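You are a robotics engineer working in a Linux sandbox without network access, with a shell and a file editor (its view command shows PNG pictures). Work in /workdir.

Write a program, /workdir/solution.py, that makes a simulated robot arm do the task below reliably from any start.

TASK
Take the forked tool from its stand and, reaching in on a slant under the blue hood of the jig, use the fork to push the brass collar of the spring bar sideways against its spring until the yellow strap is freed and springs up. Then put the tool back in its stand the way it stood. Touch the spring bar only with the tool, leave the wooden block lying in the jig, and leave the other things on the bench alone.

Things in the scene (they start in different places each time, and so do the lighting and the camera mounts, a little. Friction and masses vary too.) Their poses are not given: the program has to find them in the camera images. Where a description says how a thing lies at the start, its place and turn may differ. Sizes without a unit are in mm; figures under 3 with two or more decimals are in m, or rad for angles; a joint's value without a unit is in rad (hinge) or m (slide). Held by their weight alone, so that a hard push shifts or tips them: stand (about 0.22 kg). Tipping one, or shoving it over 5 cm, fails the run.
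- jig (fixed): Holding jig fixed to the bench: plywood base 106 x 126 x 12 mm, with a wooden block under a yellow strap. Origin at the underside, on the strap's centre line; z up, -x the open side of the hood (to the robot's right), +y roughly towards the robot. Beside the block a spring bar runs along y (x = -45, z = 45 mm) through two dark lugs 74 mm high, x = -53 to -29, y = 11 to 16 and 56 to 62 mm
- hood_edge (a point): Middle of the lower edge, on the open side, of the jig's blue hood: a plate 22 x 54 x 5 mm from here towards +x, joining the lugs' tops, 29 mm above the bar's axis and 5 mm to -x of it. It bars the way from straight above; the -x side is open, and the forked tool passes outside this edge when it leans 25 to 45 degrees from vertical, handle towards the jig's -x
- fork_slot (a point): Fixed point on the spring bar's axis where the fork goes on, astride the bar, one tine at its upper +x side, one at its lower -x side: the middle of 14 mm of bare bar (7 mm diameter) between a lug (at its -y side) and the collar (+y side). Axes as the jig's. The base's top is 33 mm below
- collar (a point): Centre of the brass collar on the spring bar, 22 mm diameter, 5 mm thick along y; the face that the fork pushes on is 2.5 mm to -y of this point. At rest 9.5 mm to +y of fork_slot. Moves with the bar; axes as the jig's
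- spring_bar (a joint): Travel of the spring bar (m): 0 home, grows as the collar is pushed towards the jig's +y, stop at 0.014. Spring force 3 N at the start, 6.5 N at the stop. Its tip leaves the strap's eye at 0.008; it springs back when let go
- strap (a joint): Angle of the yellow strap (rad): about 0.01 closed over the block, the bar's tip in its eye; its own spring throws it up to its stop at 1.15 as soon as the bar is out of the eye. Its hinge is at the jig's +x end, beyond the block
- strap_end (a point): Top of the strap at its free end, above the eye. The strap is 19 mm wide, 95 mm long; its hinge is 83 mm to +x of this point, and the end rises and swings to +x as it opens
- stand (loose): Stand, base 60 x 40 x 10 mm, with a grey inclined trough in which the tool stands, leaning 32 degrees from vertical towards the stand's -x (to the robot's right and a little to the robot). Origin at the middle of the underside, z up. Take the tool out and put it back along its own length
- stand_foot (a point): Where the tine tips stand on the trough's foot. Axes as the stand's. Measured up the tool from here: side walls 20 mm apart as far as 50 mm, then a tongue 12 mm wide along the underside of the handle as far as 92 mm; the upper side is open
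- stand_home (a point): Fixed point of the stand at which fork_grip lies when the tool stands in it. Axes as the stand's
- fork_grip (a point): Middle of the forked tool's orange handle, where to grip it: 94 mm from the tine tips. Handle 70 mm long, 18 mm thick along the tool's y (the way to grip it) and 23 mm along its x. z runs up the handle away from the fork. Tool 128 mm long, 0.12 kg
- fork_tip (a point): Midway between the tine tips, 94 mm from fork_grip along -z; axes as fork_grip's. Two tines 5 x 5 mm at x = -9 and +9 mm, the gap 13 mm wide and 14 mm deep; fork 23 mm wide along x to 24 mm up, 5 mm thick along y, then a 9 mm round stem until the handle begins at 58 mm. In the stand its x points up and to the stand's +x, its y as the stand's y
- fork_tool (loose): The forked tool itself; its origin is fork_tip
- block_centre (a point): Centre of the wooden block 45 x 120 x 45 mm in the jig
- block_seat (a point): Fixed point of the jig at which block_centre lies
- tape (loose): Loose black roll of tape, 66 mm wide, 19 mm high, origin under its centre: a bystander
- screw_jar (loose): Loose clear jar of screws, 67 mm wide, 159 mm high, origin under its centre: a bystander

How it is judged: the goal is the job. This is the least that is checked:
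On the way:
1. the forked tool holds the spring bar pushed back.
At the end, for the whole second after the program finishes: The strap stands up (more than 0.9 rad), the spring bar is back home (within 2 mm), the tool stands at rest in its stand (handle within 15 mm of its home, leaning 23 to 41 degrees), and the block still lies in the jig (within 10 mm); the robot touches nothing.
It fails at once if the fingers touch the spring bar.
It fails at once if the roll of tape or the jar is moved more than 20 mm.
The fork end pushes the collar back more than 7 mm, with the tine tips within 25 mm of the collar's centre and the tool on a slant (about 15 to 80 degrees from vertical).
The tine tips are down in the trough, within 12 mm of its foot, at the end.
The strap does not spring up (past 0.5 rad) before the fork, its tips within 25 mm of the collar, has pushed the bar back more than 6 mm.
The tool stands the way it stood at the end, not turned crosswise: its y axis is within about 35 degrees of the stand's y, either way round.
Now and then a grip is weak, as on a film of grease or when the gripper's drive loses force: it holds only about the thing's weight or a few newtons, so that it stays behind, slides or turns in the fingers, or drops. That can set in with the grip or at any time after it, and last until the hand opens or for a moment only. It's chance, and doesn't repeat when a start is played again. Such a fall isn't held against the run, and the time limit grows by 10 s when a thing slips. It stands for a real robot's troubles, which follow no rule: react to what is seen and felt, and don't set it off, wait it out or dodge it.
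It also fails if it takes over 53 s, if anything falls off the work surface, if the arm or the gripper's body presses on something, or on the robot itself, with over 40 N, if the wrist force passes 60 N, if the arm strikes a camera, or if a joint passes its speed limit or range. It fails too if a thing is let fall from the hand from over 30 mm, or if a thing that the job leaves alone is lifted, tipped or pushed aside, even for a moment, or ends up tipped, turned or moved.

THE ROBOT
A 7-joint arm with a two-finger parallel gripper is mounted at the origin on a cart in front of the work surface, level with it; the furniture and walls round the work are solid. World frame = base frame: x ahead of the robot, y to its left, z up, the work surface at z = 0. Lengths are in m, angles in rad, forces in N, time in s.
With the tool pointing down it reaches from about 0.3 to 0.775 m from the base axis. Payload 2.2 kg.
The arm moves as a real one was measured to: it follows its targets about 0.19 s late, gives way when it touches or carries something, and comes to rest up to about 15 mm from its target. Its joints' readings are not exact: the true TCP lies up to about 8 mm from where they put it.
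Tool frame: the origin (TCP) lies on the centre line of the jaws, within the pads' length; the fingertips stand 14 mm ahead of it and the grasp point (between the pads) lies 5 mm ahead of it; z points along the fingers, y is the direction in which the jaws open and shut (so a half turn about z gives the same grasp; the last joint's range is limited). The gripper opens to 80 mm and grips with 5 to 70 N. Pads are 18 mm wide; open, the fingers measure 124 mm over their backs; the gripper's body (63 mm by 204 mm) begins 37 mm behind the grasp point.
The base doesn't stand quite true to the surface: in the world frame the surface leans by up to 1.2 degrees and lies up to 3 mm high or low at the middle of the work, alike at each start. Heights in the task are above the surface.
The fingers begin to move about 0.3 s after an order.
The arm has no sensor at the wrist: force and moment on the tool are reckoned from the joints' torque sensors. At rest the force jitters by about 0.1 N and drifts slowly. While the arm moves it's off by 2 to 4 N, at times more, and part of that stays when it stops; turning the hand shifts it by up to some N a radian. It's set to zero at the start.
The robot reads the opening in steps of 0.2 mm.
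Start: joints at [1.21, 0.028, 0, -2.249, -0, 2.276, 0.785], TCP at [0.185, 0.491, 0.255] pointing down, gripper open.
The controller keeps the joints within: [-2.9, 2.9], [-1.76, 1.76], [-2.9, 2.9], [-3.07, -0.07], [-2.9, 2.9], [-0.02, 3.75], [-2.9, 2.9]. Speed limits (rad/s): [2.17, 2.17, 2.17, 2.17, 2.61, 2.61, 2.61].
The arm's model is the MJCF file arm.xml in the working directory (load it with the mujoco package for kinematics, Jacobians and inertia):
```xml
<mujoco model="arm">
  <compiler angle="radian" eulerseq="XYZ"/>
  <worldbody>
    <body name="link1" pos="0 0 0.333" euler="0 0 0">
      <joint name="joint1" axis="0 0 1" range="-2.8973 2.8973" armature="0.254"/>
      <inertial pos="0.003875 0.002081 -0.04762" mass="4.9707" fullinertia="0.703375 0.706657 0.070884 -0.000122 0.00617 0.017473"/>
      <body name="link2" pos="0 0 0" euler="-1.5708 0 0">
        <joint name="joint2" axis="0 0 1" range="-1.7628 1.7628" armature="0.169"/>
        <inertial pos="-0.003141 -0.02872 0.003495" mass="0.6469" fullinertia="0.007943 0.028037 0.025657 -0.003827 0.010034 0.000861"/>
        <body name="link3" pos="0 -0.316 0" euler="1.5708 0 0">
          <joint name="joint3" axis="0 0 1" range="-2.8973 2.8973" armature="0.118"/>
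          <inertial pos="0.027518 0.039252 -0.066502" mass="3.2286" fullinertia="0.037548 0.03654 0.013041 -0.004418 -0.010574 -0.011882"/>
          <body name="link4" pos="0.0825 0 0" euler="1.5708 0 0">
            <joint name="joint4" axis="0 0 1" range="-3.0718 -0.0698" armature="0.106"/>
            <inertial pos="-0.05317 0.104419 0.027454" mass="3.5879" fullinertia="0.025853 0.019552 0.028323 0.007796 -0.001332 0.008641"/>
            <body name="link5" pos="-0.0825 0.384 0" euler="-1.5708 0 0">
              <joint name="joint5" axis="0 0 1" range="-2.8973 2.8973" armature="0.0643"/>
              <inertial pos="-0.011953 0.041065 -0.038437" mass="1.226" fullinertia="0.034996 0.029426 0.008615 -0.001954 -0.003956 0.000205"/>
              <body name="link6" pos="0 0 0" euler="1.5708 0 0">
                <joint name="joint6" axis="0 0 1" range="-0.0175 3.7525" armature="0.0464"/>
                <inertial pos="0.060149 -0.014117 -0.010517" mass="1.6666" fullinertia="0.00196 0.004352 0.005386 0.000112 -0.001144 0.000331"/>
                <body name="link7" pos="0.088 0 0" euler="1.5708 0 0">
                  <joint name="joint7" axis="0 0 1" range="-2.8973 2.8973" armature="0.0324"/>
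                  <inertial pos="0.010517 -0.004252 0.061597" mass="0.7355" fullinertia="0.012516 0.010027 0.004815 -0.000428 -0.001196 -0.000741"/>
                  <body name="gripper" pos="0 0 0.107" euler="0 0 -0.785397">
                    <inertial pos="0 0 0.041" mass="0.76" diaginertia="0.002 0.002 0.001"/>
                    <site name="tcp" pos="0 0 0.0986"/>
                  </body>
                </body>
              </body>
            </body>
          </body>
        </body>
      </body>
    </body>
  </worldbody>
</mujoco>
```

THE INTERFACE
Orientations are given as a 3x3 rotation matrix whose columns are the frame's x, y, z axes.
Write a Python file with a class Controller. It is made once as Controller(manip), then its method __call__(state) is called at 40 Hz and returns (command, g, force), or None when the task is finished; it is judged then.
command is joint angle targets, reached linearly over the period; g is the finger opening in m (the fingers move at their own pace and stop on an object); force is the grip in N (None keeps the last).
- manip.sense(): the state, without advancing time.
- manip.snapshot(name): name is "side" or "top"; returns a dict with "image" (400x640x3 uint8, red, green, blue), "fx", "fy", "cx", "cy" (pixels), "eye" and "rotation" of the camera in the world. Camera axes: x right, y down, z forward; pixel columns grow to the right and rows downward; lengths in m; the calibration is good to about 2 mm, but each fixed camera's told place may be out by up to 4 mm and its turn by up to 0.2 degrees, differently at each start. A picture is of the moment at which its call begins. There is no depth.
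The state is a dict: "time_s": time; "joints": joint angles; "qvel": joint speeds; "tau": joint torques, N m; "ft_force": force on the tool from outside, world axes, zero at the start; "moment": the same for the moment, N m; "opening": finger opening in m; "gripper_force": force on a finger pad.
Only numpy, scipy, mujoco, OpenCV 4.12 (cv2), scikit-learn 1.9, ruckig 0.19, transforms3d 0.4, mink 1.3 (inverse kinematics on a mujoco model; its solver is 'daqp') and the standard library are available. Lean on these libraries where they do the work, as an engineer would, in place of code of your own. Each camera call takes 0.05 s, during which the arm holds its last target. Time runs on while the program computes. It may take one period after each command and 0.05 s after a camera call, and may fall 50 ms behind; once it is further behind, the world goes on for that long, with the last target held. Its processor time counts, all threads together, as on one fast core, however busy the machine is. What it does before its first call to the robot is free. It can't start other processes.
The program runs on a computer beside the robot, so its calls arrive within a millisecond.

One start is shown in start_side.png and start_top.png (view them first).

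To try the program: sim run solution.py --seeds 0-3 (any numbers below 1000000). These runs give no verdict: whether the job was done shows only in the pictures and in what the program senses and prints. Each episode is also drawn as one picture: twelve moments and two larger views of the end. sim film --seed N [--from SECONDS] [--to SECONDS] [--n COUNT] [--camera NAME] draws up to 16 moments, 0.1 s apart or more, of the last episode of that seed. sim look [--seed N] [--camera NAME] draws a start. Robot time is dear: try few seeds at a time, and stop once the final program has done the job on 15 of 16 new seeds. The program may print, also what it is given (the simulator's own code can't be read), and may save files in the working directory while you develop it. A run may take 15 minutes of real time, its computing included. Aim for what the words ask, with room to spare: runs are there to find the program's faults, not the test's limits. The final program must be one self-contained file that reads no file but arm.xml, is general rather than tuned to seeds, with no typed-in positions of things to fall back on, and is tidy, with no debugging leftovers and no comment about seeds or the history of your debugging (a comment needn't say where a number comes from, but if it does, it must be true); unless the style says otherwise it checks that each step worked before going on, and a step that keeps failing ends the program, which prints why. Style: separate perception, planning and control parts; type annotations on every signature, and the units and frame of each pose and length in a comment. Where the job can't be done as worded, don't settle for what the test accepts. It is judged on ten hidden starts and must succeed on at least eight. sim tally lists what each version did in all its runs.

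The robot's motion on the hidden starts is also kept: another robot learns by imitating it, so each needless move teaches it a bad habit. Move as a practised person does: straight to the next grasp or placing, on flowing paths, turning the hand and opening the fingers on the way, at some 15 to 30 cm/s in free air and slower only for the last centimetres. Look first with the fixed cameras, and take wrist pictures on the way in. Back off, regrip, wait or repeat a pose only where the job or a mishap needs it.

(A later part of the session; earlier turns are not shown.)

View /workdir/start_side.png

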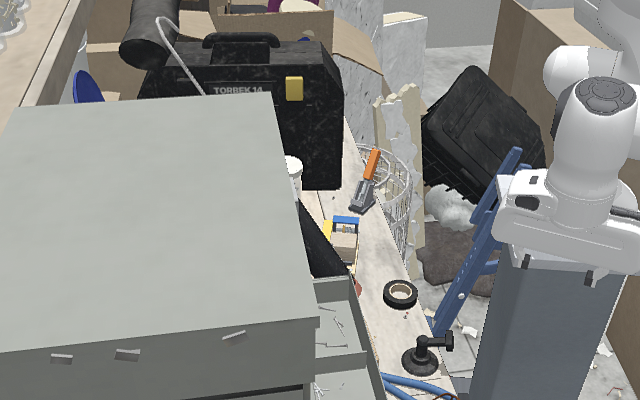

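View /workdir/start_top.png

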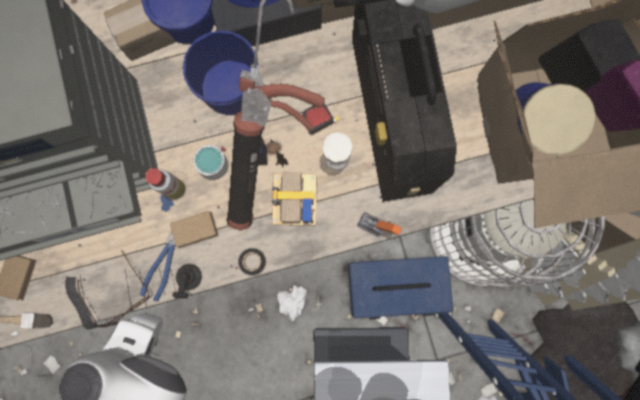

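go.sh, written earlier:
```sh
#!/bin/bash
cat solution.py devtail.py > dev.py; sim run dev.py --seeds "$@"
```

```bash
cd /workdir && wc solution.py && sed -n 1,480p solution.py
```

```bash
cd /workdir && sed -n 481,900p solution.py
```

```bash
cd /workdir && sed -n '901,$p' solution.py; cat go.sh devtail.py; sim tally
```

```text
 1078  6589 52583 solution.py
"""Free the strap of the jig with the forked tool, then put the tool back in its stand.

Units are m, rad, N and s. A pose is a 4x4 matrix, in the world frame unless its comment names
another. The tool frame has its origin at the tine tips, z up the handle and x across the tines.

Parts: geometry, perception (pictures to poses), planning (poses to a grasp and waypoints),
control (waypoints to joint targets) and the task, which strings them together.
"""
from __future__ import annotations

import itertools
from collections import deque
from dataclasses import dataclass
from typing import Any, Callable, Generator, Sequence, TypeVar

import cv2
import mink
import mujoco
import numpy as np
import ruckig

cv2.setNumThreads(1)

Array = np.ndarray
Result = TypeVar("Result")
Steps = Generator[None, None, Result]  # yields once per control period


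class TaskFailed(Exception):
    """A step could not be done; the message says why."""


# ======================================== Geometry ========================================

def pose(position: Sequence[float] = (0, 0, 0), turn: Sequence[float] = (0, 0, 0)) -> Array:
    """Pose from a position (m) and a rotation vector (rad), both in the parent frame."""
    result = np.eye(4)
    result[:3, :3] = cv2.Rodrigues(np.array(turn, float))[0]
    result[:3, 3] = position
    return result


def apply(frame: Array, points: Any) -> Array:
    """Points (m) given in `frame`, expressed in that frame's parent."""
    return np.asarray(points) @ frame[:3, :3].T + frame[:3, 3]


def between(start: Array, end: Array) -> Array:
    """Step from one pose to another: shift (m) and rotation vector (rad) in their parent frame."""
    turn = cv2.Rodrigues(end[:3, :3] @ start[:3, :3].T)[0].ravel()
    return np.r_[end[:3, 3] - start[:3, 3], turn]


def stepped(start: Array, step: Array) -> Array:
    """The pose reached from `start` by a step as `between` gives it."""
    result = pose(turn=step[3:]) @ start
    result[:3, 3] = start[:3, 3] + step[:3]
    return result


@dataclass(frozen=True)
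class Box:
    """A box aligned with its owner's frame."""
    low: tuple[float, float, float]  # m, owner's frame
    high: tuple[float, float, float]  # m, owner's frame
    colour: str = ""

    def corners(self) -> Array:
        """The eight corners (m, owner's frame)."""
        return np.array(list(itertools.product(*zip(self.low, self.high))))

    def centre(self) -> Array:
        """The middle (m, owner's frame)."""
        return np.add(self.low, self.high) / 2

    def distance(self, points: Array) -> Array:
        """Signed distance (m) of points (m, owner's frame) from the surface."""
        return signed_distance(abs(points - self.centre()) - np.subtract(self.high, self.low) / 2)


def signed_distance(excess: Array) -> Array:
    """Distance (m) from a solid, given by how much (m) points exceed each of its bounds."""
    return np.linalg.norm(np.maximum(excess, 0), axis=-1) + np.minimum(excess.max(-1), 0)


# The tool (m, tool frame).
HANDLE = Box((-0.0115, -0.009, 0.058), (0.0115, 0.009, 0.128), "orange")
FORK_HALF_WIDTH = 0.0115
TROUGH = Box((-0.016, -0.014, -0.005), (0.0115, 0.014, 0.050))  # round the standing tool
TONGUE = Box((-0.016, -0.006, 0.050), (-0.0115, 0.006, 0.092))  # under the standing tool
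STAND_LEAN = np.radians(32)  # of the standing tool, from vertical
FOOT_HEIGHT = 0.0173  # m, tine tips of the standing tool above the bench

# The jig (m, jig frame).
HOOD = Box((-0.050, 0.0095, 0.074), (-0.028, 0.0635, 0.079), "blue")
STRAP = Box((-0.054, -0.0095, 0.0585), (0.0435, 0.0095, 0.0625), "yellow")
JIG_BULK = Box((-0.056, -0.063, 0.0), (0.053, 0.063, 0.079))
STRAP_HINGE = (0.038, 0.0, 0.060)
STRAP_OPEN = 1.15  # rad
FORK_SLOT = (-0.045, 0.023, 0.045)
HOOD_EDGE = (-0.050, 0.023, 0.074)  # lower edge on the open side, abreast of the slot

JAR_RADIUS, JAR_HEIGHT = 0.0335, 0.159  # m
CASE_HEIGHT = 0.33  # m, allowed for any tall dark thing, such as the tool case


# ======================================= Perception =======================================

HSV_RANGES = {"orange": ((4, 100, 70), (17, 255, 255)),
              "blue": ((100, 80, 60), (120, 255, 255)),
              "yellow": ((19, 110, 90), (42, 255, 255))}
CHROMA = np.array([[1, -1, 0], [1, 1, -2]]).T / np.sqrt([2, 6])  # RGB to two axes blind to grey
EDGE_NOISE = 0.5  # px, of one outline point
USUAL_SAG = (-0.003, 0.0, 0.003)  # m, TCP frame: the hand against its readings, at the handle
CELL = 0.003  # m
BENCH_WINDOW = ((0.30, 0.85), (-0.35, 0.45))  # m, world x and y searched for obstacles


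class View:
    """A picture with its pinhole camera."""

    def __init__(self, shot: dict[str, Any], shift: Sequence[float] = (0, 0)) -> None:
        """`shift` (px) corrects the camera's told aim."""
        self.rgb = shot["image"]
        self.hsv = cv2.cvtColor(self.rgb, cv2.COLOR_RGB2HSV)
        self.eye = np.array(shot["eye"])  # m, world
        self.rotation = np.array(shot["rotation"])
        self.focal = np.array([shot["fx"], shot["fy"]])  # px
        self.centre = np.array([shot["cx"], shot["cy"]]) + shift  # px

    def project(self, points: Array) -> Array:
        """Pixels of points (m, world)."""
        local = (points - self.eye) @ self.rotation
        return local[..., :2] / local[..., 2:] * self.focal + self.centre

    def lift(self, pixels: Array, point: Sequence[float],
             normal: Sequence[float] = (0, 0, 1)) -> Array:
        """Points (m, world) at which the pixels' rays meet the plane through `point` (m, world)."""
        rays = np.insert((pixels - self.centre) / self.focal, 2, 1.0, axis=-1) @ self.rotation.T
        return self.eye + rays * (np.dot(point - self.eye, normal) / (rays @ normal))[..., None]

    def sample(self, pixels: Array) -> Array:
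        """RGB values at a two-dimensional array of pixel positions."""
        return cv2.remap(self.rgb, pixels.astype(np.float32), None, cv2.INTER_LINEAR)

    def share(self, points: Array, colour: str) -> float:
        """Share of the points (m, world) that show this colour."""
        return float(has_colour(self.sample(self.project(points)[None]), colour).mean())

    def blobs(self, colour: str, least: int, most: int) -> list[Array]:
        """Pixel lists of the patches of this colour whose area (px) lies within the bounds."""
        _, labels, stats, _ = cv2.connectedComponentsWithStats(
            cv2.inRange(self.hsv, *HSV_RANGES[colour]))
        return [np.argwhere(labels[y:y + h, x:x + w] == label)[:, ::-1] + (x, y)
                for label, (x, y, w, h, area) in enumerate(stats) if label and least <= area <= most]


def has_colour(rgb: Array, colour: str) -> Array:
    """Mask of the pixels that have this colour."""
    return cv2.inRange(cv2.cvtColor(rgb, cv2.COLOR_RGB2HSV), *HSV_RANGES[colour]) > 0


def principal_axis(points: Array) -> tuple[Array, Array, Array]:
    """Centre (m), long direction, and length and width (m) of a patch of points in a plane."""
    spread, axes = np.linalg.eigh(np.cov(points.T))
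    return points.mean(0), axes[:, 1], np.sqrt(12 * np.maximum(spread[::-1], 0))


@dataclass
class Outline:
    """Measured points on the silhouette of a box."""
    points: Array  # m, owner's frame
    normals: Array  # outward, in the picture
    pixels: Array  # px, where each point was seen

    def misfit(self, view: View, owner: Array) -> Array:
        """How far (px) outside the seen edge each point lies if the owner has this pose."""
        return ((view.project(apply(owner, self.points)) - self.pixels) * self.normals).sum(1)


def measure_outline(view: View, owner: Array, box: Box, reach: float,
                    below: float = np.inf) -> Outline:
    """Find the box's colour edge within `reach` (px) of where the owner's pose puts it.

    Only points under the height `below` (m, owner's frame) are used.
    """
    corners = box.corners()
    seen = view.project(apply(owner, corners))
    hull = cv2.convexHull(seen.astype(np.float32), returnPoints=False).ravel()
    points, normals = [], []
    for a, b in zip(hull, np.roll(hull, -1)):
        along = seen[b] - seen[a]
        length = np.linalg.norm(along)
        if length >= 3:
            shares = np.linspace(1.2 / length, 1 - 1.2 / length, int(length - 1))[:, None]
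            normal = np.array([along[1], -along[0]]) / length
            normal *= np.sign(normal @ (seen[a] - seen.mean(0)))
            points.append(corners[a] + shares * (corners[b] - corners[a]))
            normals.append(np.tile(normal, (len(shares), 1)))
    points, normals = np.vstack(points), np.vstack(normals)

    # The edge lies where the colour is halfway between the box's and the background's.
    pixels = view.project(apply(owner, points))
    offsets = np.arange(-reach, reach + 0.01, 0.5)
    profiles = view.sample(pixels[:, None] + offsets[:, None] * normals[:, None])
    chroma = profiles @ CHROMA
    outside = chroma[:, -2:].mean(1, keepdims=True)
    contrast = chroma[:, :2].mean(1, keepdims=True) - outside
    power = (contrast ** 2).sum(2)
    cover = ((chroma - outside) * contrast).sum(2) / (power + 1e-6)
    edge = np.trapezoid(np.clip(cover, -0.2, 1.2), offsets, axis=1) - reach
    coloured = has_colour(profiles, box.colour)
    good = coloured[:, 1] & ~coloured[:, -1] & (power[:, 0] > 20 ** 2) & (points[:, 2] < below)
    return Outline(points[good], normals[good], (pixels + edge[:, None] * normals)[good])


def fit_step(misfit: Callable[[Array], Array], values: Array, prior: Array, spread: Array,
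             tolerance: float) -> Array:
    """Robust Gauss-Newton update of `values`; misfits well over `tolerance` (px) count little."""
    residual = misfit(values)
    slopes = np.array([misfit(values + step) - residual for step in np.diag(spread * 1e-3)]).T * 1e3
    weighted = slopes.T / (EDGE_NOISE ** 2 * (1 + (residual / tolerance) ** 2))
    return values - spread * np.linalg.solve(weighted @ slopes + np.eye(len(values)),
                                             weighted @ residual + (values - prior) / spread)


def standing_tool(x: float, y: float, yaw: float) -> Array:
    """Pose (bench frame) of the standing tool whose handle's middle is over x, y (m)."""
    height = FOOT_HEIGHT + HANDLE.centre()[2] * np.cos(STAND_LEAN)
    return pose((x, y, height), (0, 0, yaw)) @ pose(turn=(0, -STAND_LEAN, 0)) @ pose(-HANDLE.centre())


def spot_jig(top: View) -> Array:
    """Rough x, y (m, world) and yaw of the jig: the blue and yellow patches that fit it best."""
    hoods = [principal_axis(top.lift(blob, HOOD.high)[:, :2]) for blob in top.blobs("blue", 100, 450)]
    straps = [principal_axis(top.lift(blob, STRAP.high)[:, :2])
              for blob in top.blobs("yellow", 150, 900)]
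    best_error, best = 0.05, None  # m
    for (hood, _, hood_size), (strap, axis, strap_size) in itertools.product(hoods, straps):
        axis = axis * np.sign(axis @ (strap - hood))
        yaw = np.arctan2(axis[1], axis[0])
        jig = pose(turn=(0, 0, yaw))
        jig[:2, 3] = hood - apply(jig, HOOD.centre())[:2]
        error = (np.linalg.norm(apply(jig, STRAP.centre())[:2] - strap)
                 + abs(hood_size - (0.054, 0.022)).sum() + abs(strap_size[0] - 0.095))
        if error < best_error:
            best_error, best = error, np.r_[jig[:2, 3], yaw]
    if best is None:
        raise TaskFailed("the jig is not to be seen")
    return best


def spot_tool(top: View, side: View) -> Array:
    """Rough x, y (m, world) and yaw of the standing tool's handle, seen by both cameras."""
    middle = apply(standing_tool(0, 0, 0), HANDLE.centre())
    side_spots = [blob.mean(0) for blob in side.blobs("orange", 120, 700)]
    best_error, best = 0.05, None  # m
    for blob, spot in itertools.product(top.blobs("orange", 110, 450), side_spots):
        centre, axis, size = principal_axis(top.lift(blob, middle)[:, :2])
        off_side = np.linalg.norm(side.lift(spot, middle)[:2] - centre)
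        error = off_side / 2 + abs(size - (0.055, 0.020)).sum()
        if error < best_error:
            axis = axis * np.sign(axis[1])  # the tool leans to the robot's right
            best_error, best = error, np.r_[centre, np.arctan2(axis[1], axis[0])]
    if best is None:
        raise TaskFailed("the tool is not to be seen in its stand")
    return best


def bench_grid(height: float) -> Array:
    """Points (m, world) that cover the bench window at this height (m), one to a cell."""
    x, y = np.meshgrid(*(np.arange(*span, CELL) for span in BENCH_WINDOW), indexing="ij")
    return np.dstack([x, y, np.full_like(x, height)])


def find_jar(top: View) -> Array | None:
    """Centre x, y (m, world) of the jar: a white disc of its lid's size, if there is one."""
    grid = bench_grid(JAR_HEIGHT)
    colours = top.sample(top.project(grid)).astype(np.float32)
    white = colours.min(-1) - np.ptp(colours, axis=-1)
    radius = np.hypot(*np.mgrid[-15:16, -15:16]) * CELL  # m
    disc, ring = radius < JAR_RADIUS - CELL, abs(radius - JAR_RADIUS - 2 * CELL) < CELL
    inside, squares, outside = (cv2.filter2D(values, -1, shape / shape.sum()) for values, shape in
                                ((white, disc), (white ** 2, disc), (white, ring)))
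    score = inside - outside - 2 * np.sqrt(np.maximum(squares - inside ** 2, 0))
    return grid[np.unravel_index(score.argmax(), score.shape)][:2] if score.max() > 40 else None


def find_cases(top: View) -> list[tuple[Array, Box]]:
    """Tall dark things, as poses and boxes: bench cells that look dark all the way up."""
    grid = bench_grid(0.0)
    colours = np.array([top.sample(top.project(bench_grid(z))) for z in (0, 0.07, 0.14)], float)
    layers = colours.max(-1) + np.ptp(colours, axis=-1)  # low only for black, not for dark colours
    dark, light = np.percentile(layers[0], [8, 75])
    filled = (np.max(layers, axis=0) < dark + 0.35 * (light - dark)).astype(np.uint8)
    filled = cv2.morphologyEx(filled, cv2.MORPH_CLOSE, np.ones((3, 3)))
    filled = cv2.morphologyEx(filled, cv2.MORPH_OPEN, np.ones((13, 13)))
    count, labels, stats, _ = cv2.connectedComponentsWithStats(filled)
    cases = []
    for label in range(1, count):
        if stats[label, cv2.CC_STAT_AREA] * CELL ** 2 > 0.02:
            centre, size, angle = cv2.minAreaRect(grid[labels == label][:, :2].astype(np.float32))
            x, y = np.array(size) / 2 + CELL / 2
            cases.append((pose((*centre, 0), (0, 0, np.radians(angle))),
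                          Box((-x, -y, -0.1), (x, y, CASE_HEIGHT))))
    return cases


@dataclass
class Scene:
    """What the first pictures show."""
    jig: Array  # pose of the jig
    home: Array  # pose of the tool in its stand
    jar: Array | None  # m, world x and y
    cases: list[tuple[Array, Box]]  # pose and extent of each tall thing
    shifts: dict[str, Array]  # px, correction of each camera's aim


def survey(top: View, side: View) -> Scene:
    """Fit the jig, the tool, the bench's lie and the cameras' aim to both pictures at once."""
    views = (top, side)
    sights = [(0, 0, HOOD), (0, 0, STRAP), (0, 1, HANDLE), (1, 0, HOOD), (1, 1, HANDLE)]  # view, owner
    jig, tool = spot_jig(top), spot_tool(top, side)
    middle = np.r_[(jig[:2] + tool[:2]) / 2, 0]  # m, world
    # Jig x, y, yaw; handle x, y, yaw, sideways lean; bench height and two slopes; two shifts (px)
    # of each picture; and how much (px) smaller than its box each sighted part looks.
    prior = np.r_[jig, tool, np.zeros(8), 0.0, 0.0, 0.5, 0.6, 0.4]
    spread = np.r_[0.02, 0.02, 0.2, 0.02, 0.02, 0.3, 0.008, 0.002, 0.008, 0.008, [1.4] * 4, [0.25] * 5]

    def owners(values: Array) -> tuple[Array, Array]:
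        bench = pose(middle + (0, 0, values[7]), (values[8], values[9], 0)) @ pose(-middle)
        return (bench @ pose((values[0], values[1], 0), (0, 0, values[2])),
                bench @ standing_tool(*values[3:6]) @ pose(turn=(values[6], 0, 0)))

    def aim(values: Array) -> None:
        top.centre, side.centre = told + values[10:14].reshape(2, 2)

    def misfit(values: Array) -> Array:
        aim(values)
        poses = owners(values)
        return np.concatenate([outline.misfit(views[view], poses[owner]) - shrink for
                               (view, owner, _), outline, shrink in zip(sights, outlines, values[14:])])

    told = np.array([top.centre, side.centre])
    values = prior.copy()
    values[12:14] = min((blob.mean(0) - side.project(apply(owners(prior)[1], HANDLE.centre()))
                         for blob in side.blobs("orange", 120, 700)), key=np.linalg.norm)
    for reach in (3.5, 3.5, 3.5, 2.5, 2.5, 2.5):
        aim(values)
        poses = owners(values)
        outlines = [measure_outline(views[view], poses[owner], box, reach)
                    for view, owner, box in sights]
        values = fit_step(misfit, values, prior, spread, 1.5 if reach > 3 else 0.5)
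    matched = int((abs(misfit(values)) < 1).sum())
    if matched < 200:
        raise TaskFailed(f"the jig and the tool match the pictures at only {matched} outline points")
    return Scene(*owners(values), find_jar(top), find_cases(top),
                 {"top": values[10:12], "side": values[12:14]})


def locate_tool(side: View, expected: Array, play: float) -> Array | None:
    """Pose of the tool from the lower half of its handle, or None if that isn't near `expected`.

    The side camera looks along the tool's x, so the tool is taken to lie in the expected y-z
    plane. `play` (rad) is how far it is thought to have turned in that plane.
    """
    pivot = pose(HANDLE.centre())
    lower_half = HANDLE.centre()[2]  # m, tool frame; the fingers hide the rest

    def tool(values: Array) -> Array:
        return expected @ pivot @ pose((0, values[0], values[1]), (values[2], 0, 0)) @ np.linalg.inv(pivot)

    # Start from the orange patch, laid in the tool's y-z plane.
    patches = [apply(np.linalg.inv(expected @ pivot), side.lift(blob, expected[:3, 3], expected[:3, 0]))
               [:, 1:] for blob in side.blobs("orange", 80, 700)]
    patch = min(patches, key=lambda points: np.linalg.norm(points.mean(0)), default=None)
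    if patch is None or np.linalg.norm(patch.mean(0)) > 0.07:
        return None
    centre, axis, _ = principal_axis(patch)
    axis = axis * np.sign(axis[1])
    heights = (patch - centre) @ axis
    bottom = np.percentile(heights, 2)
    middle = patch[heights < bottom + 0.025].mean(0) + 0.023 * axis
    values = np.r_[middle, np.arctan2(-axis[0], axis[1]), 0.4]

    # Shifts along y and z (m), turn (rad), and how much (px) smaller than its box the handle looks.
    prior, spread = np.array([0, 0, 0, 0.4]), np.array([0.02, 0.02, play, 0.2])
    for reach in (3.5, 3.5, 2.5, 2.5):
        outline = measure_outline(side, tool(values), HANDLE, reach, lower_half)
        values = fit_step(lambda v: outline.misfit(side, tool(v)) - v[3], values, prior, spread,
                          1.5 if reach > 3 else 0.7)
    matched = (abs(outline.misfit(side, tool(values)) - values[3]) < 1).sum()
    return tool(values) if matched >= 22 else None


def locate_hand(side: View, hand: Array, opening: float) -> Array:
    """How far (m, world) the open hand is from the TCP pose `hand`, by its fingertips.

    The far finger shows its dark pad, the near finger its light back. Only the error across the
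    jaws shows from the side. If neither stands out, the result is the arm's usual sag.
    """
    x, z = np.mgrid[-0.014:0.0141:0.002, -0.008:0.0201:0.002].reshape(2, -1)  # m, TCP frame
    far, near = (apply(hand, np.c_[x, np.full_like(x, y), z]) for y in (opening / 2, -opening / 2 - 0.012))
    near_finger = Box((-0.011, -opening / 2 - 0.012, -0.03), (0.011, -opening / 2, 0.015))
    hidden = cv2.convexHull(side.project(apply(hand, near_finger.corners())).astype(np.float32))
    shown = np.array([cv2.pointPolygonTest(hidden, pixel, False) < 0 for pixel in side.project(far)])
    tip = (abs(x) < 0.0085) & (z > -0.003) & (z < 0.013)
    beside = (abs(x) > 0.0105) | (z > 0.015)
    shifts = np.mgrid[-0.014:0.0141:0.001, 0:1, -0.010:0.0141:0.001].reshape(3, -1).T @ hand[:3, :3].T

    def lightness(points: Array) -> Array:
        """Mean lightness of the points (m, world) under each shift."""
        moved = side.project(points.mean(0) + shifts) - side.project(points.mean(0))
        return side.sample(side.project(points) + moved[:, None]).max(-1).clip(60, 145).mean(1)

    contrast = np.maximum(lightness(near[tip]) - lightness(near[beside]) - 20, 0)
    if (tip & shown).sum() > 0.3 * tip.sum():
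        contrast += lightness(far[(beside | (z < -0.005)) & shown]) - lightness(far[tip & shown])
    if contrast.max() < 25:
        return hand[:3, :3] @ USUAL_SAG
    return shifts[contrast > contrast.max() - 3].mean(0)


def is_home(tool: Array, home: Array) -> bool:
    """Whether a tool at this pose has its tips on the stand's foot and its handle on the tongue."""
    points = np.array([(0, 0, 0), HANDLE.centre()])  # m, tool frame
    return bool((np.linalg.norm(apply(tool, points) - apply(home, points), axis=1) < 0.010).all())


def follow_stand(side: View, tool: Array, home: Array) -> Array:
    """`home`, moved along the bench if the tool seen in it shows that the stand was shoved ahead."""
    handle = apply(tool, HANDLE.centre())
    sunk = HANDLE.centre()[2] - apply(np.linalg.inv(home), handle)[2]  # m along the tool
    if not 0.005 < sunk < 0.020 or tool[:3, 2] @ home[:3, 2] < np.cos(0.15):
        return home
    before = apply(home, HANDLE.centre())
    return pose(side.lift(side.project(handle), before) - before) @ home


def strap_stands(side: View, jig: Array) -> bool:
    """Whether yellow shows where the free end of the raised strap would be."""
    end = np.mgrid[-0.088:-0.069:0.004, -0.006:0.007:0.003, 0:1].reshape(3, -1).T  # m from the hinge
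    return side.share(apply(jig @ pose(STRAP_HINGE, (0, STRAP_OPEN, 0)), end), "yellow") > 0.4


def strap_has_left(top: View, jig: Array) -> bool:
    """Whether bare wood shows where the free end of the closed strap lay, for when the side view is hidden."""
    end = np.mgrid[-0.050:-0.039:0.002, -0.006:0.003:0.002, 0.06:0.061].reshape(3, -1).T  # m, jig
    root = end + (0.068, 0.002, 0)
    seen, strap = (cv2.cvtColor(top.sample(top.project(apply(jig, points))[None]),
                                cv2.COLOR_RGB2HSV)[0, :, 1] for points in (end, root))  # saturation
    return bool(np.mean((seen > 35) & (seen < 0.75 * np.median(strap))) > 0.6)


# ======================================== Planning ========================================

FORK_LEAN = np.radians(34)  # at the jig: the fork's side just clears the hood on its way to the bar
FORK_GAP = 0.0045  # m between the collar and the fork in the middle of the slot
GRIP_HEIGHT = 0.107  # m up the tool: the lower finger stays above the stand's tongue
GRIP_LIFT = 0.0025  # m along the tool's x: closing lifts the tool rather than pressing on the stand
GRASP_POINT = 0.005  # m ahead of the TCP
AMPLE_ROOM = 0.022  # m between the hand and other things

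# Offsets of the hand (m), in the TCP frame at the grasp.
ABOVE_HANDLE = pose((0, 0, -0.085))
HAND_CLEAR = pose((0, 0, -0.055))
# Offsets of the tool (m), in the frame of the standing tool.
OUT_OF_STAND = pose((0.005, 0, 0.075))
UP_FROM_STAND = pose((0.034, 0, 0.056))  # by the trough's open side, where there is no room behind
SET_DOWN = pose((GRIP_LIFT, 0, -0.0005))
# Offsets of the tool (m), in the frame of the leaning tool with its tips on the bar's axis.
BEFORE_JIG = pose((-0.012, 0.004, 0.052))
UNDER_HOOD = pose((-0.007, 0.004, 0.014))
PAST_HOOD = pose((0.016, 0.004, 0.014))
LINED_UP = pose((-0.0014, 0, 0.011))
ASTRIDE = pose((-0.001, 0, -0.006))
PUSHED = pose((-0.001, FORK_GAP + 0.0145, -0.006))  # the arm and the grip give some 3 mm of this
PUSHED_HARD = pose((-0.001, FORK_GAP + 0.018, -0.006))
```

```text
def slot_frame(jig: Array, tilt: float) -> Array:
    """Pose of the leaning tool with its tips on the bar's axis, midway between lug and collar.

    `tilt` (rad) leans the handle a little along the bar, towards the jig's +y.
    """
    return jig @ pose(FORK_SLOT, (0, -FORK_LEAN, 0)) @ pose(turn=(-tilt, 0, 0))


def grasp(roll: float) -> Array:
    """Pose of the TCP in the tool frame; the hand is tilted by `roll` towards the tool's +y.

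    The jaws close along the tool's x. That keeps the gripper's long side in the plane in which
    the tool leans; across that plane it would mostly run into the tool case or the jar.
    """
    height = GRIP_HEIGHT + 0.006 * abs(np.sin(roll))  # m; a tilted pad's corner reaches lower
    return (pose((0, 0, height), (-roll, 0, 0)) @ pose(turn=(0, 0, -np.pi / 2))
            @ pose((0, 0, GRASP_POINT), (np.pi, 0, 0)))


def hand_points() -> Array:
    """Points (m, TCP frame) on the gripper's body, which tapers to its ends, and on the wrist."""
    body = [(side * np.interp(abs(y), (0.035, 0.102), (0.0315, 0.021)), y, z)
            for side in (-1, 0, 1) for y in np.linspace(-0.102, 0.102, 15) for z in (-0.032, -0.062, -0.09)]
    wrist = [(0.05 * np.cos(angle), 0.05 * np.sin(angle), z)
             for angle in np.linspace(0, 2 * np.pi, 10, endpoint=False) for z in (-0.12, -0.16, -0.20)]
    bracket = [(x, 0.09, z) for x in (-0.03, 0.03) for z in (-0.11, -0.14)]
    return np.array(body + wrist + bracket)


HAND_POINTS = hand_points()


def twisted(twist: float) -> Array:
    """Pose, in the standing tool's frame, of the tool rolled on the tongue by `twist` (rad)."""
    return pose((0.009 * abs(np.sin(twist)), 0.012 * np.sin(twist), 0), (0, 0, twist))


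def swing_point(start: Array, end: Array) -> Array:
    """TCP pose halfway between two others, moved out so that the way curves round the base."""
    middle = stepped(start, between(start, end) / 2)
    radius = min(np.linalg.norm(start[:2, 3]), np.linalg.norm(end[:2, 3]))  # m from the base's axis
    middle[:2, 3] *= max(1.0, radius / np.linalg.norm(middle[:2, 3]))
    return middle


def clearance(scene: Scene, route: Sequence[Array]) -> float:
    """Least distance (m) of the hand from the things on the bench, on its way through TCP poses."""
    points = np.vstack([apply(stepped(start, share * between(start, end)), HAND_POINTS)
                        for start, end in zip(route, route[1:]) for share in (0.5, 0.8, 1)])
    solids = scene.cases + [(scene.jig, JIG_BULK), (scene.home, TROUGH), (scene.home, TONGUE)]
    gaps = [box.distance(apply(np.linalg.inv(frame), points)).min() for frame, box in solids]
    if scene.jar is not None:
        radial = np.linalg.norm(points[:, :2] - scene.jar, axis=1)
        gaps.append(signed_distance(np.c_[radial - JAR_RADIUS, points[:, 2] - JAR_HEIGHT]).min())
    return min(*gaps, points[:, 2].min())


@dataclass
class Plan:
    """How the tool is held, and how it stands at both ends of its way."""
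    grasp: Array  # pose of the TCP in the tool frame
    twist: float  # rad, by which the fingers turn the tool about its length in the trough
    mouth: Array  # pose of the tool just out of its stand, in the frame of the standing tool
    slot: Array  # as `slot_frame` gives it


def make_plan(scene: Scene, kinematics: Kinematics, joints: Array) -> Plan:
    """The plainest way of holding the tool that leaves the hand room and is within reach."""
    start = kinematics.tcp(joints)

    def rate(route: list[Array], oddness: float) -> tuple[float, float, list[Array]]:
        """Room (m) along a route of TCP poses, its cost (m of room) and the route."""
        return min(clearance(scene, route), AMPLE_ROOM), oddness, route

    options = []
    for roll in np.radians([0, 5, 10, 15, 20, 25, 30, -7, -15]):
        hand = grasp(roll)
        at_stand, at_jig = [], []
        for twist, out in itertools.product(np.radians([0, -10, -20]), (OUT_OF_STAND, UP_FROM_STAND)):
            grip = scene.home @ twisted(twist) @ hand
            mouth = out @ pose((0, 0.02 * np.sin(roll), 0), (0, 0, twist))
            route = [start, swing_point(start, grip @ ABOVE_HANDLE), grip @ ABOVE_HANDLE, grip,
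                     scene.home @ mouth @ hand]
            at_stand.append((*rate(route, 0.02 * abs(twist) + 0.008 * (out is UP_FROM_STAND)),
                             twist, mouth))
            if at_stand[-1][0] == AMPLE_ROOM:
                break
        for tilt in np.radians([0, 5, -5] if roll > 0.4 else [0, 5]):
            slot = slot_frame(scene.jig, tilt)
            route = [scene.home @ OUT_OF_STAND @ hand] + [
                slot @ offset @ hand for offset in (BEFORE_JIG, UNDER_HOOD, ASTRIDE, PUSHED)]
            at_jig.append((*rate(route, 0.03 * abs(tilt)), slot))
        for (room, cost, route, twist, mouth), (jig_room, jig_cost, jig_route, slot) in (
                itertools.product(at_stand, at_jig)):
            room = min(room, jig_room)
            merit = room + 2 * min(room - 0.008, 0) - cost - jig_cost - 0.01 * abs(roll) - 0.04 * roll ** 2
            options.append((merit, room, route + jig_route[1:], Plan(hand, twist, mouth, slot)))
    for _, room, route, plan in sorted(options, key=lambda option: -option[0]):
        if room > -0.005 and kinematics.can_follow(route, joints):
            return plan
    raise TaskFailed("no grasp keeps the hand clear of the things on the bench")


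# ======================================== Control =========================================

PERIOD = 0.025  # s
JOINT_SPEEDS = 0.55 * np.array([2.17] * 4 + [2.61] * 3)  # rad/s allowed to the reference


class Kinematics:
    """The arm's model."""

    def __init__(self) -> None:
        self.model = mujoco.MjModel.from_xml_path("arm.xml")
        self.data = mujoco.MjData(self.model)
        self.configuration = mink.Configuration(self.model)
        self.reach = mink.FrameTask("tcp", "site", position_cost=1.0, orientation_cost=0.3)
        self.elbow_up = mink.PostureTask(self.model, cost=np.eye(7)[2] * 3e-2)
        self.elbow_up.set_target(np.zeros(7))
        self.limits = [mink.ConfigurationLimit(self.model, min_distance_from_limits=0.08)]

    def tcp(self, joints: Array) -> Array:
        """Pose of the TCP at these joint angles."""
        self.data.qpos[:] = joints
        mujoco.mj_kinematics(self.model, self.data)
        result = pose(self.data.site_xpos[0])
        result[:3, :3] = self.data.site_xmat[0].reshape(3, 3)
        return result

    def solve(self, hand: Array, joints: Array) -> Array:
        """Joint angles near `joints` that put the TCP at the nearby pose `hand`."""
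        self.configuration.update(joints)
        self.reach.set_target(mink.SE3.from_matrix(hand))
        for _ in range(2):
            self.configuration.integrate_inplace(mink.solve_ik(
                self.configuration, [self.reach, self.elbow_up], 1.0, "daqp", damping=1e-4,
                limits=self.limits), 1.0)
        return self.configuration.q

    def can_follow(self, hands: Sequence[Array], joints: Array) -> bool:
        """Whether the arm, starting at `joints`, gets through these TCP poses without a flip."""
        for start, end in zip(hands, hands[1:]):
            step = between(start, end)
            for share in np.linspace(0, 1, 2 + int(np.linalg.norm(step[:3]) / 0.06))[1:]:
                joints = self.solve(stepped(start, share * step), joints)
            if (np.linalg.norm(between(self.tcp(joints), end)[:3]) > 0.002
                    or abs(joints[4]) > 2.78 or joints[5] > 3.1):
                return False
        return True

    def dynamics(self, joints: Array, acceleration: Array) -> tuple[Array, Array]:
        """The TCP's Jacobian (world axes) and the torques (N m) that this acceleration takes."""
        self.data.qpos[:] = joints
        mujoco.mj_forward(self.model, self.data)
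        jacobian, torque = np.zeros((6, 7)), np.zeros(7)
        mujoco.mj_jacSite(self.model, self.data, jacobian[:3], jacobian[3:], 0)
        mujoco.mj_mulM(self.model, self.data, torque, acceleration)
        return jacobian, torque


class Tracker:
    """Joint targets that make the soft, late and sticky arm follow a reference closely."""

    # The arm's response, fitted to recorded motion: springs and dampers at the joints
    # (N m/rad, N m s/rad) and at the TCP (N/m, N m/rad; N s/m, N m s/rad), and friction (N m).
    JOINT_SPRING = np.diag([44.0, 33.0, 35.0, 32.0, 63.0, 33.0, 17.5])
    JOINT_DAMPER = np.diag([5.7, 6.3, 7.1, 6.7, 6.5, 2.7, 2.1])
    TCP_SPRING = np.diag([380.0] * 3 + [20.0] * 3)
    TCP_DAMPER = np.diag([34.0] * 3 + [2.5] * 3)
    FRICTION = np.array([0.82, 0.83, 0.56, 0.73, 1.4, 1.1, 0.47])
    LAG = 5  # periods by which the arm trails the newest reference

    def __init__(self, kinematics: Kinematics, joints: Array) -> None:
        self.kinematics = kinematics
        self.references = deque([joints] * (self.LAG + 1), maxlen=self.LAG + 1)  # rad, oldest first
        self.integral = np.zeros(7)  # rad
        self.error = np.zeros(7)  # rad

    def command(self, joints: Array, wrench: Array) -> Array:
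        """Joint targets (rad) for the next period, given the measured angles.

        `wrench` is what the hand is to exert on the world (N and N m about the TCP, world axes).
        """
        before, now, after = (self.references[i] for i in (-3, -2, -1))
        speed = (after - before) / (2 * PERIOD)
        jacobian, torque = self.kinematics.dynamics(now, (after - 2 * now + before) / PERIOD ** 2)
        error = np.clip(self.references[0] - joints, -0.05, 0.05)
        damper = self.JOINT_DAMPER + jacobian.T @ self.TCP_DAMPER @ jacobian
        spring = self.JOINT_SPRING + jacobian.T @ self.TCP_SPRING @ jacobian
        torque += jacobian.T @ wrench + damper @ (speed + 0.3 * (error - self.error) / PERIOD)
        torque += 0.9 * self.FRICTION * np.tanh((speed + 2.0 * error) / 0.005)
        self.error = error
        self.integral = np.clip(self.integral + 2.5 * PERIOD * error, -0.06, 0.06)
        target = now + error + self.integral + np.linalg.solve(spring, torque)
        return np.clip(target, *self.kinematics.model.jnt_range.T)


class Stroke:
    """One straight, jerk-limited step of the hand. Strokes that overlap in time add up to a curve."""

    def __init__(self, step: Array, speed: float, start_time: float) -> None:
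        """`step` as `between` gives it; `speed` in m/s."""
        self.step, self.start_time = step, start_time
        self.length = max(np.linalg.norm(step[:3]), 0.2 * np.linalg.norm(step[3:]), 1e-5)  # m
        limits = ruckig.InputParameter(1)
        limits.current_position, limits.target_position = [0.0], [self.length]
        limits.max_velocity = [speed]
        limits.max_acceleration = [0.15 + 2 * speed]
        limits.max_jerk = [1.5 + 8 * speed]
        self.profile = ruckig.Trajectory(1)
        ruckig.Ruckig(1).calculate(limits, self.profile)
        self.end_time = start_time + self.profile.duration

    def done(self, time: float) -> Array:
        """The part of the step made by this time."""
        elapsed = min(max(time - self.start_time, 0.0), self.profile.duration)
        return self.step * self.profile.at_time(elapsed)[0][0] / self.length


def no_load(hand: Array) -> Array:
    """The wrench that the hand exerts in free air, whatever its pose."""
    return np.zeros(6)


class Arm:
    """The arm and its gripper, moved by strokes in Cartesian space."""

    def __init__(self, kinematics: Kinematics, state: dict[str, Any]) -> None:
        self.kinematics = kinematics
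        self.state = state
        self.time = state["time_s"]
        self.clock = 0.0  # s; the strokes' time, which runs at `pace`
        self.pace = 1.0
        self.tracker = Tracker(kinematics, np.array(state["joints"]))
        self.origin = self.hand()  # TCP pose from which the strokes under way set out
        self.goal = self.origin  # TCP pose at which they end
        self.strokes: list[Stroke] = []
        self.forces = deque([np.array(state["ft_force"])], maxlen=8)  # N, world, oldest first
        self.opening = 0.08  # m, ordered
        self.load: Callable[[Array], Array] = no_load  # wrench to exert at a TCP pose

    def hand(self) -> Array:
        """Pose of the TCP by the joints' readings."""
        return self.kinematics.tcp(self.state["joints"])

    def force(self, periods: int = 3) -> Array:
        """Outside force on the hand (N, world), averaged over the last periods."""
        return np.mean(list(self.forces)[-periods:], axis=0)

    def reference(self) -> Array:
        """TCP pose that the strokes have got to."""
        while self.strokes and self.strokes[0].end_time <= self.clock:
            self.origin = stepped(self.origin, self.strokes.pop(0).step)
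        hand = self.origin
        for stroke in self.strokes:
            hand = stepped(hand, stroke.done(self.clock))
        return hand

    def update(self, state: dict[str, Any]) -> None:
        """Take in the newest state, catching up on periods that passed without a command."""
        self.state = state
        self.forces.append(np.array(state["ft_force"]))
        missed = round((state["time_s"] - self.time) / PERIOD)
        for _ in range(min(missed, Tracker.LAG)):
            self.advance()
        self.time = state["time_s"]

    def advance(self) -> None:
        """Move the reference on by one period, slowing the clock if a joint gets too fast."""
        self.time += PERIOD
        self.clock += self.pace * PERIOD
        references = self.tracker.references
        references.append(self.kinematics.solve(self.reference(), references[-1]))
        haste = (abs(references[-1] - references[-2]) / (PERIOD * JOINT_SPEEDS)).max()
        self.pace = max(0.1, min(self.pace / max(haste, 0.1), self.pace + 0.03, 1.0))

    def command(self) -> Array:
        """Joint targets (rad) for the next period."""
        self.advance()
        return self.tracker.command(self.state["joints"], self.load(self.reference()))

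    def head_for(self, hand: Array, speed: float) -> None:
        """Begin a stroke to this TCP pose at `speed` (m/s), on top of those under way."""
        self.strokes.append(Stroke(between(self.goal, hand), speed, self.clock))
        self.goal = hand

    def halt(self) -> None:
        """Stop where the reference is."""
        self.origin = self.goal = self.reference()
        self.strokes = []

    def wait(self, duration: float) -> Steps[None]:
        """Let this time (s) pass."""
        end = self.time + duration
        while self.time < end - 1e-6:
            yield

    def ease_fingers(self, opening: float, duration: float) -> Steps[None]:
        """Change the ordered opening (m) evenly over this time (s)."""
        for self.opening in np.linspace(self.opening, opening, round(duration / PERIOD)):
            yield

    def move(self, hand: Array, speed: float, early: float = 0.0, limit: float = 15.0,
             against: Array | None = None, blind: float = 0.0) -> Steps[bool]:
        """Move the TCP to `hand` at `speed` (m/s); return `early` (s) before the stroke ends.

        A negative `early` lets the arm settle. If the force changes by over `limit` (N), along the
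        world direction `against` if one is given, the arm stops and the result is False. The
        change counts from `blind` (s) after the start.
        """
        self.head_for(hand, speed)
        end = max(stroke.end_time for stroke in self.strokes) - early
        unloaded, watch = self.force(8), self.clock + blind
        while self.clock < end:
            yield
            if self.clock < watch:
                unloaded = self.force()
            change = self.force() - unloaded
            if (np.linalg.norm(change) if against is None else change @ against) > limit:
                self.halt()
                return False
        return True


# ========================================== Task ==========================================

FAST, BRISK, SLOW, FEEL = 0.30, 0.15, 0.04, 0.018  # m/s
OPEN, NEARLY_SHUT = 0.068, 0.029  # m
GRIP_FORCE, WEAK_GRIP = 70.0, 35.0  # N, ordered; least felt in a sound grip
GRIPPED = (0.0200, 0.0250)  # m, openings between which the handle lies flat in the fingers
ATTEMPTS = 3

STEADY, LOOSE = 0.02, 0.3  # rad, the tool's play in a sound grip and after a slip


class Mishap(Exception):
    """A step went wrong in a way that taking the tool afresh may mend."""


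class ToolLost(Mishap):
    """The tool is no longer between the fingers."""


class Task:
    """The job, step by step."""

    def __init__(self, manip: Any, arm: Arm) -> None:
        self.manip, self.arm = manip, arm
        self.scene = survey(View(manip.snapshot("top")), View(manip.snapshot("side")))
        self.plan = make_plan(self.scene, arm.kinematics, np.array(arm.state["joints"]))
        self.twist = twisted(self.plan.twist)
        self.held = self.plan.grasp  # TCP in the tool frame, as last measured
        self.taken = self.held  # the same, as it was at the grasp
        self.working = False  # whether a weak grip should end the step under way
        self.strap_free = False

    def view(self, camera: str) -> View:
        """A new picture, with the camera's aim corrected."""
        return View(self.manip.snapshot(camera), self.scene.shifts[camera])

    def tool(self) -> Array:
        """Pose of the held tool."""
        return self.arm.hand() @ np.linalg.inv(self.held)

    def carry(self, tool: Array, speed: float, early: float = 0.0, limit: float = 15.0,
              against: Array | None = None, blind: float = 0.0) -> Steps[bool]:
        """`Arm.move`, with the pose given for the held tool, which must stay in the fingers."""
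        moving = self.arm.move(tool @ self.held, speed, early, limit, against, blind)
        while self.arm.state["opening"] > GRIPPED[0]:
            if self.working and self.arm.state["gripper_force"] < WEAK_GRIP:
                raise Mishap("the grip went weak")
            try:
                yield next(moving)
            except StopIteration as end:
                return end.value
        raise ToolLost("the tool slipped out of the fingers")

    def measure_grip(self) -> tuple[float, float]:
        """Measure how the tool sits in the hand; return how far it has slid (m) and turned (rad)."""
        hand = self.arm.kinematics.tcp(self.manip.sense()["joints"])
        expected = hand @ np.linalg.inv(self.held)
        side = self.view("side")
        seen = locate_tool(side, expected, LOOSE)
        if seen is not None and np.linalg.norm(between(expected, seen)[3:]) < 0.09:
            seen = locate_tool(side, expected, STEADY)
        if seen is None:
            raise ToolLost("the handle is not to be seen at the fingers")
        self.held = np.linalg.inv(seen) @ hand
        change = between(expected, seen)
        return abs(change[:3] @ expected[:3, 2]), np.linalg.norm(change[3:])

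    def pick(self, tool: Array) -> Steps[None]:
        """Grip the tool, which stands at this pose."""
        arm, hand = self.arm, self.twist @ self.plan.grasp
        arm.opening = OPEN
        above, grip = tool @ hand @ ABOVE_HANDLE, tool @ pose((GRIP_LIFT, 0, 0)) @ hand
        aside = np.linalg.norm(apply(np.linalg.inv(tool), arm.hand()[:3, 3])[:2])  # m off its axis
        for goal, needed, early in ((swing_point(arm.goal, above), aside > 0.25, 0.59),
                                    (above, aside > 0.035, 0.45)):
            if needed and not (yield from arm.move(goal, FAST, early, 20)):
                raise TaskFailed("the arm met something on its way to the tool")
        if not (yield from arm.move(grip, BRISK, 0.55, 7)):
            raise ToolLost("the hand met something at the handle")
        state = self.manip.sense()
        error = locate_hand(self.view("side"), arm.kinematics.tcp(state["joints"]), state["opening"])
        if not (yield from arm.move(pose(-error) @ grip, SLOW, 0.35, 7)):
            raise ToolLost("the hand met something at the handle")
        self.held = self.taken = np.linalg.inv(tool @ self.twist) @ pose(-error) @ tool @ hand
        yield from self.close()

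    def close(self) -> Steps[None]:
        """Close the fingers, and make sure that they have the handle flat between them.

        The last millimetres are slow: they square the tool to the pads, which would flick the stand.
        """
        arm = self.arm
        arm.opening = NEARLY_SHUT
        yield from arm.wait(0.38)
        yield from arm.ease_fingers(0.0215, 0.4)
        arm.opening = 0.0
```

```text
        deadline = arm.time + 0.9
        while arm.time < deadline and arm.state["gripper_force"] < WEAK_GRIP:
            yield
        yield from arm.wait(0.075)
        if not GRIPPED[0] < arm.state["opening"] < GRIPPED[1] or arm.time > deadline:
            raise ToolLost("the fingers did not close firmly on the handle")

    def bring_to_jig(self) -> Steps[None]:
        """Draw the tool out of its stand and take it to the open side of the hood."""
        if not (yield from self.carry(self.scene.home @ self.plan.mouth, BRISK, 0.25)):
            raise Mishap("the tool stuck in its stand")
        if not (yield from self.carry(self.plan.slot @ BEFORE_JIG, FAST, 0.1)):
            raise TaskFailed("the arm met something on its way to the jig")
        slid, turned = self.measure_grip()
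        if slid > 0.010 or turned > 0.15:
            raise Mishap("the tool slipped on the way to the jig")

    def put_fork_on(self) -> Steps[None]:
        """Lay the fork's side against the hood's edge and slide it from there over the bar.

        The side camera looks along the tool's x, so that direction has to be felt.
        """
        slot = self.plan.slot
        if not (yield from self.carry(slot @ UNDER_HOOD, 0.1, 0.05, 6)):
            raise Mishap("the fork met something on its way under the hood")
        edge = yield from self.feel_for_hood()
        self.held = pose((FORK_HALF_WIDTH - edge, 0, 0)) @ self.held
        self.measure_grip()
        yield from self.carry(slot @ LINED_UP, SLOW, 0.1)
        if not (yield from self.carry(slot @ ASTRIDE, SLOW, 0.0, 5, slot[:3, 2])):
            raise Mishap("the fork did not go over the bar")

    def feel_for_hood(self) -> Steps[float]:
        """Move the fork sideways until the hood stops it; return the edge's x (m, tool frame).

        The force reading also jumps when joints reverse, so a touch counts only if the arm stalls.
        """
        slot = self.plan.slot
        for _ in range(3):
            if (yield from self.carry(slot @ PAST_HOOD, FEEL, 0.0, 3.0, -slot[:3, 0], 0.3)):
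                break
            edge = apply(np.linalg.inv(self.tool()) @ self.scene.jig, HOOD_EDGE)[0]
            yield from self.arm.wait(0.15)
            if between(self.tool(), self.arm.goal @ np.linalg.inv(self.held))[:3] @ slot[:3, 0] > 0.0009:
                return edge
        raise Mishap("the fork did not meet the hood's edge")

    def spring_load(self, hand: Array) -> Array:
        """The wrench that holds the bar's spring when the TCP has this pose."""
        tips = (hand @ np.linalg.inv(self.held))[:3, 3]
        along = self.scene.jig[:3, 1]
        travel = (tips - self.plan.slot[:3, 3]) @ along - FORK_GAP
        force = along * np.interp(travel, (-0.001, 0.0015, 0.016), (0.0, 3.5, 7.0))
        return np.r_[force, np.cross(tips - hand[:3, 3], force)]

    def push_collar(self) -> Steps[None]:
        """Push the collar back until the strap is up, and let the bar come home again."""
        slot = self.plan.slot
        self.arm.load = self.spring_load
        for pushed in (PUSHED, PUSHED_HARD):
            yield from self.carry(slot @ pushed, 0.03, -0.3, 12)
            if self.check_strap():
                break
        yield from self.carry(slot @ ASTRIDE, SLOW, 0.0)
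        self.arm.load = no_load
        if not self.strap_free:
            raise Mishap("the strap stayed down")

    def check_strap(self) -> bool:
        """Look whether the strap is up."""
        jig = self.scene.jig
        self.strap_free = strap_stands(self.view("side"), jig) or strap_has_left(self.view("top"), jig)
        return self.strap_free

    def free_strap(self) -> Steps[None]:
        """Take the gripped tool to the jig and free the strap, as far as that goes."""
        self.working = True
        try:
            yield from self.bring_to_jig()
            yield from self.put_fork_on()
            yield from self.push_collar()
        except ToolLost:
            raise
        except Mishap as mishap:
            print(f"Mishap: {mishap}.")
            self.arm.halt()
        finally:
            self.working = False

    def leave_jig(self) -> Steps[None]:
        """Draw the fork out along its length, if it is in the jig."""
        slot = self.plan.slot
        tips = apply(np.linalg.inv(slot), self.tool()[:3, 3])
        if np.linalg.norm(tips) > 0.045:
            return
        if self.arm.load is not no_load:
            yield from self.carry(slot @ ASTRIDE, SLOW, 0.0)
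            self.arm.load = no_load
        self.measure_grip()
        if tips[2] < LINED_UP[2, 3] - 0.005:
            yield from self.carry(slot @ LINED_UP, 0.08, 0.2)
        yield from self.carry(slot @ BEFORE_JIG, BRISK, 0.25)

    def put_back(self) -> Steps[None]:
        """Slide the tool down into its stand."""
        home = self.scene.home
        tips = apply(np.linalg.inv(home), self.tool()[:3, 3])
        if np.linalg.norm(tips[:2]) > 0.012:
            # Across the jaws, the readings at the stand are best matched by those of the grasp.
            self.held = pose((self.taken[0, 3] - self.held[0, 3], 0, 0)) @ self.held
            if not (yield from self.carry(self.scene.home @ self.plan.mouth, FAST, 0.1)):
                raise TaskFailed("the arm met something on its way to the stand")
            self.measure_grip()
        yield from self.carry(home @ SET_DOWN @ self.twist, 0.1, 0.1, 4.5, home[:3, 2])
        if apply(np.linalg.inv(home), self.tool()[:3, 3])[2] > 0.015:
            raise TaskFailed("the tool did not go down into its stand")

    def let_go(self) -> Steps[Array]:
        """Open the fingers, draw the hand back, and return the pose at which the tool stands."""
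        arm = self.arm
        arm.load = no_load
        arm.opening = arm.state["opening"]
        yield from arm.ease_fingers(0.032, 0.25)
        arm.opening = OPEN
        deadline = arm.time + 1.2
        while arm.time < deadline and arm.state["opening"] < 0.042:
            yield
        if np.linalg.norm(self.tool()[:3, 3] - self.scene.home[:3, 3]) < 0.05:
            yield from arm.move(self.scene.home @ self.twist @ self.held @ HAND_CLEAR, BRISK, -0.1)
        side = self.view("side")
        tool = locate_tool(side, self.scene.home, LOOSE)
        if tool is None:
            raise TaskFailed("the tool is not in its stand")
        self.scene.home = follow_stand(side, tool, self.scene.home)
        return locate_tool(side, self.scene.home, LOOSE)

    def run(self) -> Steps[None]:
        """The whole job; after a mishap the tool is set down and taken afresh."""
        tool = self.scene.home
        yield
        for _ in range(ATTEMPTS):
            try:
                yield from self.pick(tool)
                if not self.strap_free:
                    yield from self.free_strap()
                yield from self.leave_jig()
                yield from self.put_back()
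            except ToolLost as mishap:
                print(f"Mishap: {mishap}.")
                self.arm.halt()
            tool = yield from self.let_go()
            if (self.strap_free or self.check_strap()) and is_home(tool, self.scene.home):
                return
        raise TaskFailed(f"the job was not done after {ATTEMPTS} attempts")


class Controller:
    """Runs the task, one control period per call."""

    def __init__(self, manip: Any) -> None:
        self.manip = manip
        self.kinematics = Kinematics()
        self.arm: Arm | None = None
        self.steps: Steps[None] | None = None

    def __call__(self, state: dict[str, Any]) -> tuple[Array, float, float] | None:
        try:
            if self.arm is None:
                self.arm = Arm(self.kinematics, state)
                self.steps = Task(self.manip, self.arm).run()
            self.arm.update(state)
            next(self.steps)
        except StopIteration:
            return None
        except TaskFailed as failure:
            print(f"Stopped: {failure}.")
            return None
        return self.arm.command(), self.arm.opening, GRIP_FORCE
#!/bin/bash
cat solution.py devtail.py > dev.py; sim run dev.py --seeds "$@"

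import pickle as _pk, time as _t
np.set_printoptions(precision=1,suppress=True,linewidth=200)
def _d(a,b):
    s=between(np.eye(4),np.linalg.inv(a)@b); return np.r_[s[:3]*1e3,s[3:]*57.3]
_LOG=dict(log=[],shots=[],ev=[]); _S={}
def _p(*a): print('%.2f'%_S['t'],*a)
class _M:
    def __init__(s,m): s.m=m
    def sense(s): return s.m.sense()
    def snapshot(s,n):
        st=s.m.sense(); r=s.m.snapshot(n); _LOG['shots'].append((n,st,r)); return r
_loc=locate_tool
def locate_tool(v,e,play,*a):
    r=_loc(v,e,play,*a); _LOG['ev'].append((len(_LOG['shots'])-1,e,r,play)); (play is not LOOSE or r is None or abs(_d(e,r)).max()>4.5) and _p('look' if play is not LOOSE else 'wide',len(_LOG['shots'])-1,None if r is None else _d(e,r)); return r
_lh=locate_hand
def locate_hand(v,h,o):
    r=_lh(v,h,o); _p('hand',h[:3,:3].T@r*1e3); return r
_pg=make_plan
def make_plan(sc,*a):
    _LOG['scene']=vars(sc); _S['tag']='%d_%d'%(sc.jig[0,3]*1e3,sc.jig[1,3]*1e3); _p(_S['tag'],'home',sc.home[:3,3]*1e3); p=_pg(sc,*a); _LOG['slot']=p.slot
    _p('roll',round(np.degrees(np.arcsin(-p.grasp[1,2]))),'twist',round(p.twist*57.3),'tilt',round(57.3*p.slot[:3,2]@sc.jig[:3,1])); return p
_ti=Task.__init__
def _init(s,*a): _ti(s,*a); _S['task']=s
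Task.__init__=_init
_fh=Task.feel_for_hood
def _feel(s):
    e=yield from _fh(s); _p('hood x err %.1f stall %.1f'%((FORK_HALF_WIDTH-e)*1e3,1e3*between(s.tool(),s.arm.goal@np.linalg.inv(s.held))[:3]@s.plan.slot[:3,0])); return e
Task.feel_for_hood=_feel
_mv=Arm.move
def _move(s,*a,**k):
    r=yield from _mv(s,*a,**k)
    if not r: _p('contact',s.force())
    return r
Arm.move=_move
_C=Controller
class Controller(_C):
    def __init__(s,m): _C.__init__(s,_M(m))
    def __call__(s,st):
        _S['t']=st['time_s']; r=_C.__call__(s,st); t=_S.get('task')
        w=st['gripper_force']<50 and st['opening']<.026 and _S.get('gf',0)>=50 and s.arm.opening==0; _S['gf']=st['gripper_force']
        if w: _p('FORCE DROP')
        if t: _LOG['log'].append(dict(st,ref=s.arm.tracker.references[0],cmd=None if r is None else r[0],held=t.held,g=s.arm.opening))
        if r is None or len(_LOG['log'])%100000==0:
            if r is None and t: _p('end held',_d(np.linalg.inv(t.plan.grasp),np.linalg.inv(t.held))); print('strap',strap_stands(t.view('side'),t.scene.jig),strap_has_left(t.view('top'),t.scene.jig))
            if r is None or DUMP: _pk.dump(_LOG,open('data/r_%s.pkl'%_S.get('tag'),'wb'))
        return r
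DUMP=True
version 1, grab.py: 2 runs, on seeds 0-1; peak wrist force 0 N, highest fall 0 mm, largest shift of a thing to be left alone 1 mm
version 2, grab.py: 14 runs, on seeds 2-15; peak wrist force 0 N, highest fall 0 mm, largest shift of a thing to be left alone 2 mm
version 3, e1.py: 1 runs, on seeds 4; peak wrist force 41 N, highest fall 0 mm, largest shift of a thing to be left alone 1 mm
version 4, e1.py: 1 runs, on seeds 1; peak wrist force 21 N, highest fall 0 mm, largest shift of a thing to be left alone 1 mm
version 5, e2.py: 1 runs, on seeds 1; peak wrist force 2 N, highest fall 0 mm, largest shift of a thing to be left alone 1 mm
version 6, dev.py: 1 runs, on seeds 1; peak wrist force 4 N, highest fall 0 mm, largest shift of a thing to be left alone 2 mm
version 7, dev.py: 4 runs, on seeds 0-3; peak wrist force 7 N, highest fall 0 mm, largest shift of a thing to be left alone 2 mm
version 8, dev.py: 6 runs, on seeds 4-9; peak wrist force 6 N, highest fall 0 mm, largest shift of a thing to be left alone 2 mm
version 9, grab.py: 24 runs, on seeds 16-39; peak wrist force 0 N, highest fall 0 mm, largest shift of a thing to be left alone 1 mm
version 10, dev.py: 4 runs, on seeds 10-13; peak wrist force 9 N, highest fall 0 mm, largest shift of a thing to be left alone 2 mm
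version 11, dev.py: 3 runs, on seeds 12,14-15; peak wrist force 19 N, highest fall 1 mm, largest shift of a thing to be left alone 2 mm
version 12, dev.py: 2 runs, on seeds 12,15; peak wrist force 6 N, highest fall 0 mm, largest shift of a thing to be left alone 2 mm
The program as it stands hasn't run.
```

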